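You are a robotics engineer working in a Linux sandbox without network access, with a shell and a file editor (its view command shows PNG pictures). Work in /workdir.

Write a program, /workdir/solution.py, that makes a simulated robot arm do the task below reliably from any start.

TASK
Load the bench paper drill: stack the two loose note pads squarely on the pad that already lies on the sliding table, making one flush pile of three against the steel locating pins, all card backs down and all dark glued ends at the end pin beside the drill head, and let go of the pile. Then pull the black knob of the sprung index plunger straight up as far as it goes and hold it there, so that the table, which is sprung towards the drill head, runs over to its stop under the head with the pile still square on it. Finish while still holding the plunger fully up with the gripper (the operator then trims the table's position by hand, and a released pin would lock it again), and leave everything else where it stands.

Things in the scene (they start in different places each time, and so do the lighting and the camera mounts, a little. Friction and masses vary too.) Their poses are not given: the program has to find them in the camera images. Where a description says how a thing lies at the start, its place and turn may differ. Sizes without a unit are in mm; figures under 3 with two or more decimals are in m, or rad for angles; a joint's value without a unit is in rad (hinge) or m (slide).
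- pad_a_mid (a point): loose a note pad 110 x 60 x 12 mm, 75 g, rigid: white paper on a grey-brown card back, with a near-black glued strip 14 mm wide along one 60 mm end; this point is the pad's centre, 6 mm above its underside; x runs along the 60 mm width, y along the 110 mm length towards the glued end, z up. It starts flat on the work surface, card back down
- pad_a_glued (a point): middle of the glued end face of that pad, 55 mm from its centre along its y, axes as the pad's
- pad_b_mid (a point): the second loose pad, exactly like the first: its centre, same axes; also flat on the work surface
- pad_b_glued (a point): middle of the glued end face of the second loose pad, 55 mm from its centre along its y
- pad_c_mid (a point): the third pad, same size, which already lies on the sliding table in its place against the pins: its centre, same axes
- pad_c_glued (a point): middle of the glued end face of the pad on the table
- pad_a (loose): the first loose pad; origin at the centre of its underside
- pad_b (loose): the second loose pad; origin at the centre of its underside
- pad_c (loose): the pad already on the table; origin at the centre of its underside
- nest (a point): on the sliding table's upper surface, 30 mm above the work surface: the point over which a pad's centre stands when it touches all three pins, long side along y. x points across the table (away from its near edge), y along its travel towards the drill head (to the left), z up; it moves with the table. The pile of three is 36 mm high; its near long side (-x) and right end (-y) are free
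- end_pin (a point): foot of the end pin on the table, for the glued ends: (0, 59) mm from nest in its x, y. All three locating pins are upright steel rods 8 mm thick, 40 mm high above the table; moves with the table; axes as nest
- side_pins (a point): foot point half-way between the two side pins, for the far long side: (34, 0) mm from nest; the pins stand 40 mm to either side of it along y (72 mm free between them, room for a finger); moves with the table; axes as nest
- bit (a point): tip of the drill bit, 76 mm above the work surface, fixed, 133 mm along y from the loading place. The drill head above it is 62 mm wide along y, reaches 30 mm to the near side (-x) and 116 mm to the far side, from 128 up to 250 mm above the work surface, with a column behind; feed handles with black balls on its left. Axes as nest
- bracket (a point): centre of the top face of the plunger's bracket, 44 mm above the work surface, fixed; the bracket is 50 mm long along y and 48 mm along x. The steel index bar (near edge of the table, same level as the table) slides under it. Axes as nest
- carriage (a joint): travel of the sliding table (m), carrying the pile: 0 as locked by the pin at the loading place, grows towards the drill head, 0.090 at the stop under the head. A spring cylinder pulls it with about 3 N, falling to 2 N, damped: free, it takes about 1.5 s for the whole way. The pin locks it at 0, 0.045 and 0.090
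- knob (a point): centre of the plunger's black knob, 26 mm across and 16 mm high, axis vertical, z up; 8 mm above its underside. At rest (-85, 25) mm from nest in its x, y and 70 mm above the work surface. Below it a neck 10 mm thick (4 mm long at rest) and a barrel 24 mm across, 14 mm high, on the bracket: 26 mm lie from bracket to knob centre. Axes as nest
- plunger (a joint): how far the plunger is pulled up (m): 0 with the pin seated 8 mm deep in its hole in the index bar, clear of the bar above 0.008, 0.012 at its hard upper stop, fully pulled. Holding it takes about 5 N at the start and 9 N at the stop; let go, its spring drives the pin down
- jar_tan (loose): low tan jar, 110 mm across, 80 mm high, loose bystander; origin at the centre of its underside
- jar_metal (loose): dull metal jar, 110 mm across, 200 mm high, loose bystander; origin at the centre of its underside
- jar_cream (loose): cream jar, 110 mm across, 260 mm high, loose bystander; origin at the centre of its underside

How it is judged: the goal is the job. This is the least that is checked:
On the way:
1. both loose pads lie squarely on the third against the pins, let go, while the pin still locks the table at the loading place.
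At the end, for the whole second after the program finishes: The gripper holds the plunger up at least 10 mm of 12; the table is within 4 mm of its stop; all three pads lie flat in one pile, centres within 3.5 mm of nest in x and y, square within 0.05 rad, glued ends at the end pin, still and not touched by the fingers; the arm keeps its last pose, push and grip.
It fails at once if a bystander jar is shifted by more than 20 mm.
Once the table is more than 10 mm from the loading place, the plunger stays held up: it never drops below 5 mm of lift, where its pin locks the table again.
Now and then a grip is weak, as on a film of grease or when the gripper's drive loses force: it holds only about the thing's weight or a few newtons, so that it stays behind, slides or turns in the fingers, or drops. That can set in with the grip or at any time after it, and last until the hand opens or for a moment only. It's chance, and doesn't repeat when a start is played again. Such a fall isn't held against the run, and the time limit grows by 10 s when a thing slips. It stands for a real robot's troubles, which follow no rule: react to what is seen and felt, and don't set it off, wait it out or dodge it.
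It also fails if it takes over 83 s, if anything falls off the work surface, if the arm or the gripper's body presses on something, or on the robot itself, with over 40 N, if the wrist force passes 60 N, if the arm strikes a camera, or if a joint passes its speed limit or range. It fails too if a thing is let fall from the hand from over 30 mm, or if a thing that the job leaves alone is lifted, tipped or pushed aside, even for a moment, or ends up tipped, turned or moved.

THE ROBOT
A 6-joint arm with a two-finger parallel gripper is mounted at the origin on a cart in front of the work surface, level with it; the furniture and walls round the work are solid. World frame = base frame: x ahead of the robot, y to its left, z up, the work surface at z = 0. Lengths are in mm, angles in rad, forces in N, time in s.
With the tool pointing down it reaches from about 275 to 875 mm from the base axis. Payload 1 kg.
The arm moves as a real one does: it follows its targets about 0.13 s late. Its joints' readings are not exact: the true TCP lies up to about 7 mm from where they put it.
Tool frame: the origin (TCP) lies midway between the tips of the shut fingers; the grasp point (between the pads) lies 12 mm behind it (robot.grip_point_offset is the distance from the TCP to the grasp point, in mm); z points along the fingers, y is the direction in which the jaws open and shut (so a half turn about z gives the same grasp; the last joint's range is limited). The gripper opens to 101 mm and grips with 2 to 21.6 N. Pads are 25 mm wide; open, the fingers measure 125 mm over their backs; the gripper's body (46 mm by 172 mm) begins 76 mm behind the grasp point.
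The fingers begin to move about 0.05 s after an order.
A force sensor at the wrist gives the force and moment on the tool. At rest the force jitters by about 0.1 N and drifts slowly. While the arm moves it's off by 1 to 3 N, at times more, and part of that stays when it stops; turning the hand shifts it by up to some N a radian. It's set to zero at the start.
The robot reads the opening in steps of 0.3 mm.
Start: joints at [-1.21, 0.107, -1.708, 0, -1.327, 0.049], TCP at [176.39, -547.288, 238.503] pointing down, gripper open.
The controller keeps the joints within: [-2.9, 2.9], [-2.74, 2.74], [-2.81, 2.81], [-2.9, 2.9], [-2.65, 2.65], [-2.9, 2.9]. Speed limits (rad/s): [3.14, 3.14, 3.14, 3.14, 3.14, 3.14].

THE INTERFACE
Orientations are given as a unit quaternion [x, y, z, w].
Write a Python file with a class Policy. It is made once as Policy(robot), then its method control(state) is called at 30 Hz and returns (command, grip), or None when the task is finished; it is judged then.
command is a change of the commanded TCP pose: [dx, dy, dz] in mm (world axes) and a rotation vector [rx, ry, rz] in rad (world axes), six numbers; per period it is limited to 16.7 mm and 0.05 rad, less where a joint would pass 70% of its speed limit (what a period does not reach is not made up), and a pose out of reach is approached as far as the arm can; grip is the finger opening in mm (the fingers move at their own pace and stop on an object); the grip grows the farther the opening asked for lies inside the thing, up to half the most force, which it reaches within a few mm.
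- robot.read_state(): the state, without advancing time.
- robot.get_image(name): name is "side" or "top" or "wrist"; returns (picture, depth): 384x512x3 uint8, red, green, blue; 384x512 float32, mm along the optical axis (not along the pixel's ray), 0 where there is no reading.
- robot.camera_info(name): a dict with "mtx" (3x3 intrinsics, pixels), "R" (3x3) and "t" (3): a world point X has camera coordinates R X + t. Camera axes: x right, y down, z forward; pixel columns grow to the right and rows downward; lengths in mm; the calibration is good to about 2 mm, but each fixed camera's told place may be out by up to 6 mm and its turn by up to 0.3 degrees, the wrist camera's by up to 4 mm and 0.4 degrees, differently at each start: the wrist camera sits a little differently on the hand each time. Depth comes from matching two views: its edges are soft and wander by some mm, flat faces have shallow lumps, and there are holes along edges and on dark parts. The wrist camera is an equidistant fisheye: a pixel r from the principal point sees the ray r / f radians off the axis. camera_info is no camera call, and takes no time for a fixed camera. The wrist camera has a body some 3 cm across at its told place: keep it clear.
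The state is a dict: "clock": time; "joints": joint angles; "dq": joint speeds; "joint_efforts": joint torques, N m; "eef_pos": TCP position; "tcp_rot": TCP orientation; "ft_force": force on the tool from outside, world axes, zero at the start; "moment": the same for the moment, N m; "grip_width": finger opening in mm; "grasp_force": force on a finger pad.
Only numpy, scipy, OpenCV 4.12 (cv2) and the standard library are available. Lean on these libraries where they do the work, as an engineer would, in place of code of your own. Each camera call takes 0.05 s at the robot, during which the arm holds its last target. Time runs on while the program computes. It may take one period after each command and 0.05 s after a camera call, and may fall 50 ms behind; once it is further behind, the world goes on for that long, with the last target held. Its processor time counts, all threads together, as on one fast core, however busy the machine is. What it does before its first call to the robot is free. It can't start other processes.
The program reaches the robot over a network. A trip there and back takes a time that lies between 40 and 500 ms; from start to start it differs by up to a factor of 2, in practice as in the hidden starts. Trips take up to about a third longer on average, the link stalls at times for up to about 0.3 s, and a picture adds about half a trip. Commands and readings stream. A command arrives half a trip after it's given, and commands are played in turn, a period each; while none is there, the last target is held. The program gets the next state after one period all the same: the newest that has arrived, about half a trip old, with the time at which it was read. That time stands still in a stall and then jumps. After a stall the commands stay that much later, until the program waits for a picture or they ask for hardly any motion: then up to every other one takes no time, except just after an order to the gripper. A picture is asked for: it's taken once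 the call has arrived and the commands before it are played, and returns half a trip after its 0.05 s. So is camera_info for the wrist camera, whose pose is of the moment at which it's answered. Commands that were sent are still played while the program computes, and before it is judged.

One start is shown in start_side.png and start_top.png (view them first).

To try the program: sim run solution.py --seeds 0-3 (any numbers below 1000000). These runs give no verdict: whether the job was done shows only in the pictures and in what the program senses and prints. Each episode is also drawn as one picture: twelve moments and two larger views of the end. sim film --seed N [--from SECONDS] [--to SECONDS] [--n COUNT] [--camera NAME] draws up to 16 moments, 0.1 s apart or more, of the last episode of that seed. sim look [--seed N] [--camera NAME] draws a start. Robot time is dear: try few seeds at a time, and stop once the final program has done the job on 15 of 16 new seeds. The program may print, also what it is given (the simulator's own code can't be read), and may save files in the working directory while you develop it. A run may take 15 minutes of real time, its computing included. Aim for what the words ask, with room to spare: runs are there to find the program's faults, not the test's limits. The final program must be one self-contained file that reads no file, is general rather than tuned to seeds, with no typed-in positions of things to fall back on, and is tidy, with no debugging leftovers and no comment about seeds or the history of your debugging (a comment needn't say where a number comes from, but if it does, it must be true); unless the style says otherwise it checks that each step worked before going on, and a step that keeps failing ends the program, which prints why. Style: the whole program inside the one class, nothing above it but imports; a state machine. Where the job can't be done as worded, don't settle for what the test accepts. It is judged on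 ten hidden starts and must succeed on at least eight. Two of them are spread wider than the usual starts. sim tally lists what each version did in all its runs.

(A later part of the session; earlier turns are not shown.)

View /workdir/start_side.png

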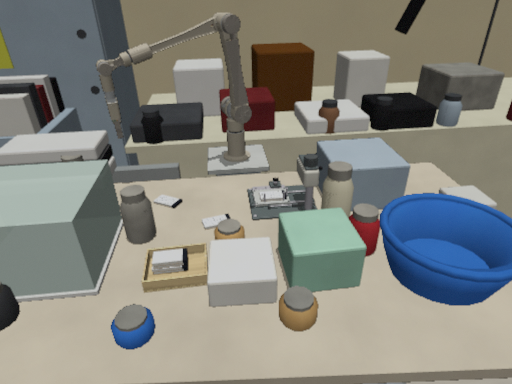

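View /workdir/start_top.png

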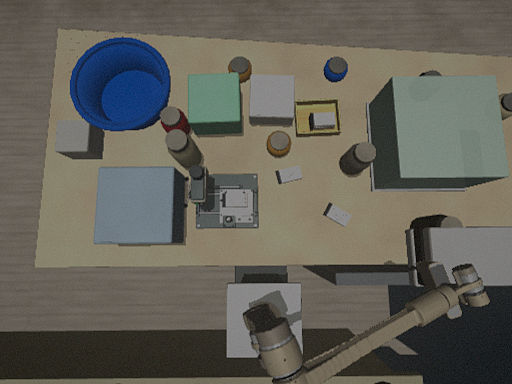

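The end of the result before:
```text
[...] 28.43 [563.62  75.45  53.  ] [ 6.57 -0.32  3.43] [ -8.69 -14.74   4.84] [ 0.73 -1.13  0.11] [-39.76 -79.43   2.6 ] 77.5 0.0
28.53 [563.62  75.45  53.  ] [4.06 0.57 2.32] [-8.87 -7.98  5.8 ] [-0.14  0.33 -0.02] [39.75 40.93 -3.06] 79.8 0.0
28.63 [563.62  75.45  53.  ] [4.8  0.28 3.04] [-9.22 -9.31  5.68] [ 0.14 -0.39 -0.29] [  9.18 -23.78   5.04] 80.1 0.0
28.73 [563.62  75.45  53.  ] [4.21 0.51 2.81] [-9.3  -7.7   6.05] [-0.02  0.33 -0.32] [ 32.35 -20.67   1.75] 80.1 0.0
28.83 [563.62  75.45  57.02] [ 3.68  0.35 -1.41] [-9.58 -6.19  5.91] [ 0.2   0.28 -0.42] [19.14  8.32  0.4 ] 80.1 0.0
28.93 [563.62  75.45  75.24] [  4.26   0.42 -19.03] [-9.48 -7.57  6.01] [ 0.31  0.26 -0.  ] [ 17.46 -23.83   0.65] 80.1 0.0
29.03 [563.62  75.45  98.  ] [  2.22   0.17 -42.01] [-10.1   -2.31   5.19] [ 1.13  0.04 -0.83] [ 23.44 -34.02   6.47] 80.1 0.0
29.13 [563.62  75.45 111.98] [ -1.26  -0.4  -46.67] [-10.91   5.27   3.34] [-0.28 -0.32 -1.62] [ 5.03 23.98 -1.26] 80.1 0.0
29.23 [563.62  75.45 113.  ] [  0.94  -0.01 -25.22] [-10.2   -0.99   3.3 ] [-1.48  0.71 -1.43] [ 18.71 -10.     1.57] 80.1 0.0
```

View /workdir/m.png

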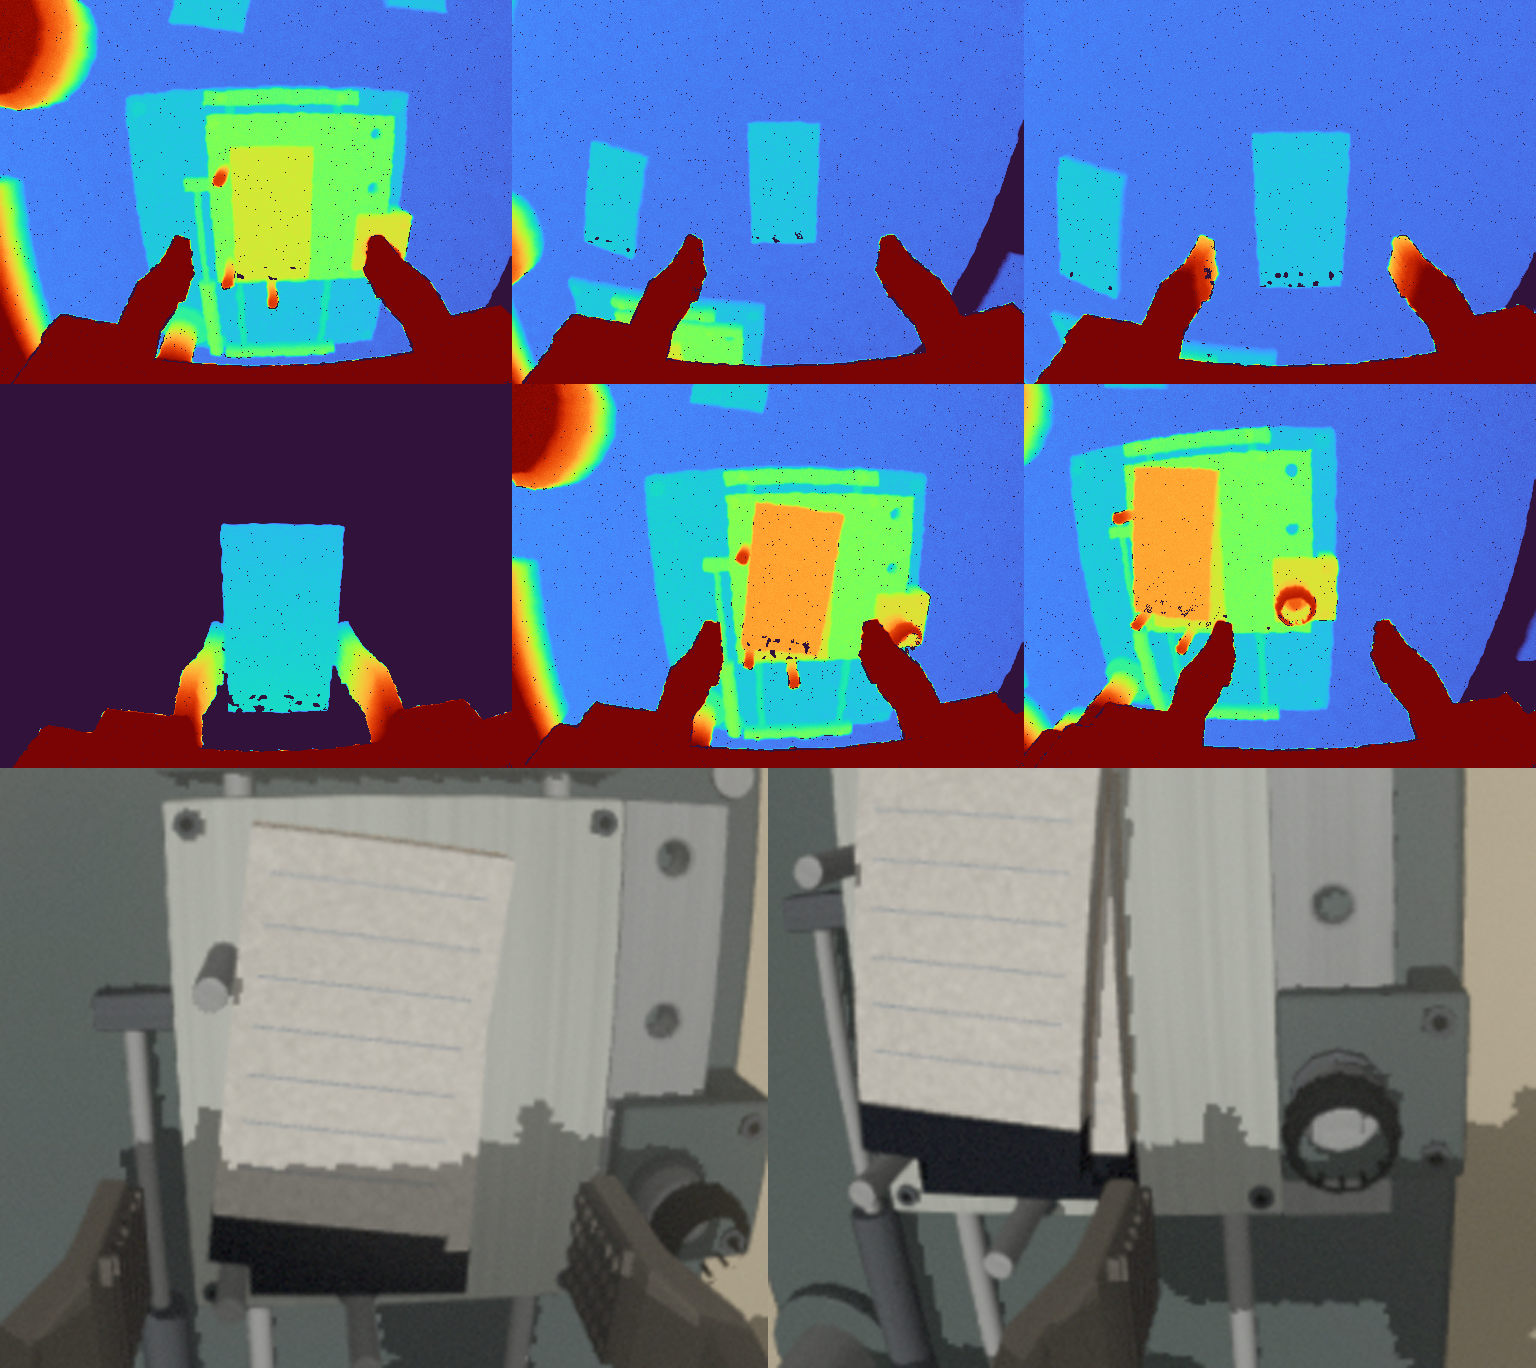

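```bash
cd /workdir; cat > v3.py <<'E'
import pickle,numpy as np,cv2,glob
from scipy.spatial.transform import Rotation as Ro
np.set_printoptions(suppress=True,precision=2,linewidth=200)
log,im=pickle.load(open('d/p1.pk','rb'))
def cloud(d,c,fish=True):
    K=c['mtx'];v,u=np.mgrid[:384,:512];x=(u-K[0,2])/K[0,0];y=(v-K[1,2])/K[1,1];r=np.hypot(x,y)+1e-9
    k=np.tan(r)/r if fish else 1
    return (np.stack([x*k*d,y*k*d,d],-1)-c['t'])@c['R']
def tool(P,s): return (P-s['eef_pos'])@Ro.from_quat(s['tcp_rot']).as_matrix()
L=[(o['wrist'][0],o['wrist'][1],o['st']) for o in [pickle.load(open(f,'rb')) for f in sorted(glob.glob('d/s_*'))] if 'wrist' in o]+[im[k] for k in (1,2,4,5,7,15)]
C=np.full((1300,1600,3),255,'u1');col=[(255,0,0),(0,160,0),(0,0,255),(0,0,0)]
for i,((I,d),c,s) in enumerate(L):
    Q=tool(cloud(d,c),s)[d>0];Q=Q[(Q[:,2]<8)&(Q[:,2]>-80)&(abs(Q[:,0])<35)&(abs(Q[:,1])<95)]
    if i<4:
        for q in Q:
            C[int(q[2]*5+420),int(q[0]*5+200)]=col[i];C[int(q[2]*5+420),int(q[1]*5+1000)]=col[i]
    o=[]
    for sg in(1,-1):
        F=Q[Q[:,1]*sg>0];F=F[F[:,2]>-40];zt=np.percentile(F[:,2],99.5);B=F[(F[:,2]<zt-5)&(F[:,2]>zt-30)]
        o+=[zt,np.percentile(B[:,0],75),sg*np.percentile(sg*B[:,1],15)]
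    W=cloud(d,c)[d>0];W=W[abs(W[:,2]-3)<5]
    co=np.linalg.lstsq(np.c_[W[:,:2]-s['eef_pos'][:2],np.ones(len(W))],W[:,2],rcond=None)[0]
    R=Ro.from_quat(s['tcp_rot']).as_matrix()
    print(i,np.array(o),s['grip_width'],co*[1e3,1e3,1],s['eef_pos'],R.T@(-c['R'].T@c['t']-s['eef_pos']))
for j,k in enumerate((3,6,16)):
    (I,d),c,s=im[k];Q=tool(cloud(d,c,False),s)[d>0];Q=Q[(Q[:,2]<0)&(Q[:,2]>-380)&(abs(Q[:,0])<130)&(abs(Q[:,1])<130)]
    for q in Q:
        cv2.circle(C,(int(q[0]*2+300),int(q[2]*2+1280)),2,col[j],-1);cv2.circle(C,(int(q[1]*2+1000),int(q[2]*2+1280)),2,col[j],-1)
for x in(-100,-50,0,50,100):
    for o in(300,1000):cv2.line(C,(o+2*x,520),(o+2*x,1280),(180,)*3)
for z in range(0,400,50):cv2.line(C,(0,1280-2*z),(1600,1280-2*z),(180,)*3)
for z in range(0,81,20):cv2.line(C,(0,420-5*z),(1600,420-5*z),(180,)*3)
for x in (150,200,250,600,750,1000,1250,1400):cv2.line(C,(x,0),(x,460),(180,)*3)
cv2.imwrite('m.png',C)
E
python3 v3.py
```

View /workdir/m.png

View /workdir/pics/film_11_1.png

```text
0 [  3.39   9.14  48.04   4.08   9.45 -52.5 ] 100.737 [ 1.18 -4.02  5.25] [ 176.96 -546.85  233.  ] [  83.84  -12.83 -146.47]
1 [  3.99  11.29  50.66   6.45  11.41 -49.73] 100.737 [ 2.37 -2.83  6.16] [ 176.97 -546.85  233.  ] [  83.87  -12.83 -146.62]
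2 [  4.71   8.98  52.04   5.25   8.91 -48.73] 100.737 [ 4.82 -3.04  5.27] [ 176.96 -546.86  233.03] [  83.86  -12.87 -146.58]
3 [  4.83   7.18  51.59   4.74   7.85 -49.37] 100.737 [-3.45 -3.    1.98] [ 176.99 -546.84  233.01] [  83.91  -12.8  -146.83]
4 [  5.51   9.18  48.02   6.37   9.57 -52.47] 100.737 [8.45 0.7  5.14] [555.08  70.52 199.94] [  83.92  -12.78 -147.  ]
5 [  4.29   9.4   47.96   3.89   9.5  -52.46] 100.737 [6.74 0.79 4.27] [555.88  70.9  110.9 ] [  83.91  -12.79 -147.01]
6 [  5.13   9.21  47.92   5.57   9.56 -52.49] 100.737 [ 6.22 -1.51  4.29] [ 468.77 -168.69  119.77] [  83.9   -12.79 -146.98]
7 [  6.42   9.16  47.99   5.12   9.68 -52.45] 100.737 [ 5.77 -1.01  4.11] [ 469.62 -169.18   50.57] [  83.92  -12.78 -146.98]
8 [ 7.43 17.82  4.46  7.97 19.57 -5.61] 84.952 [ 6.74 -0.98  4.42] [ 468.88 -169.05   13.87] [  83.92  -12.77 -146.99]
9 [ 3.41 10.41  0.78  5.5  10.1  -1.34] 0.574 [8.63 1.52 4.37] [465.35  90.85 109.87] [  83.91  -12.78 -147.  ]
```

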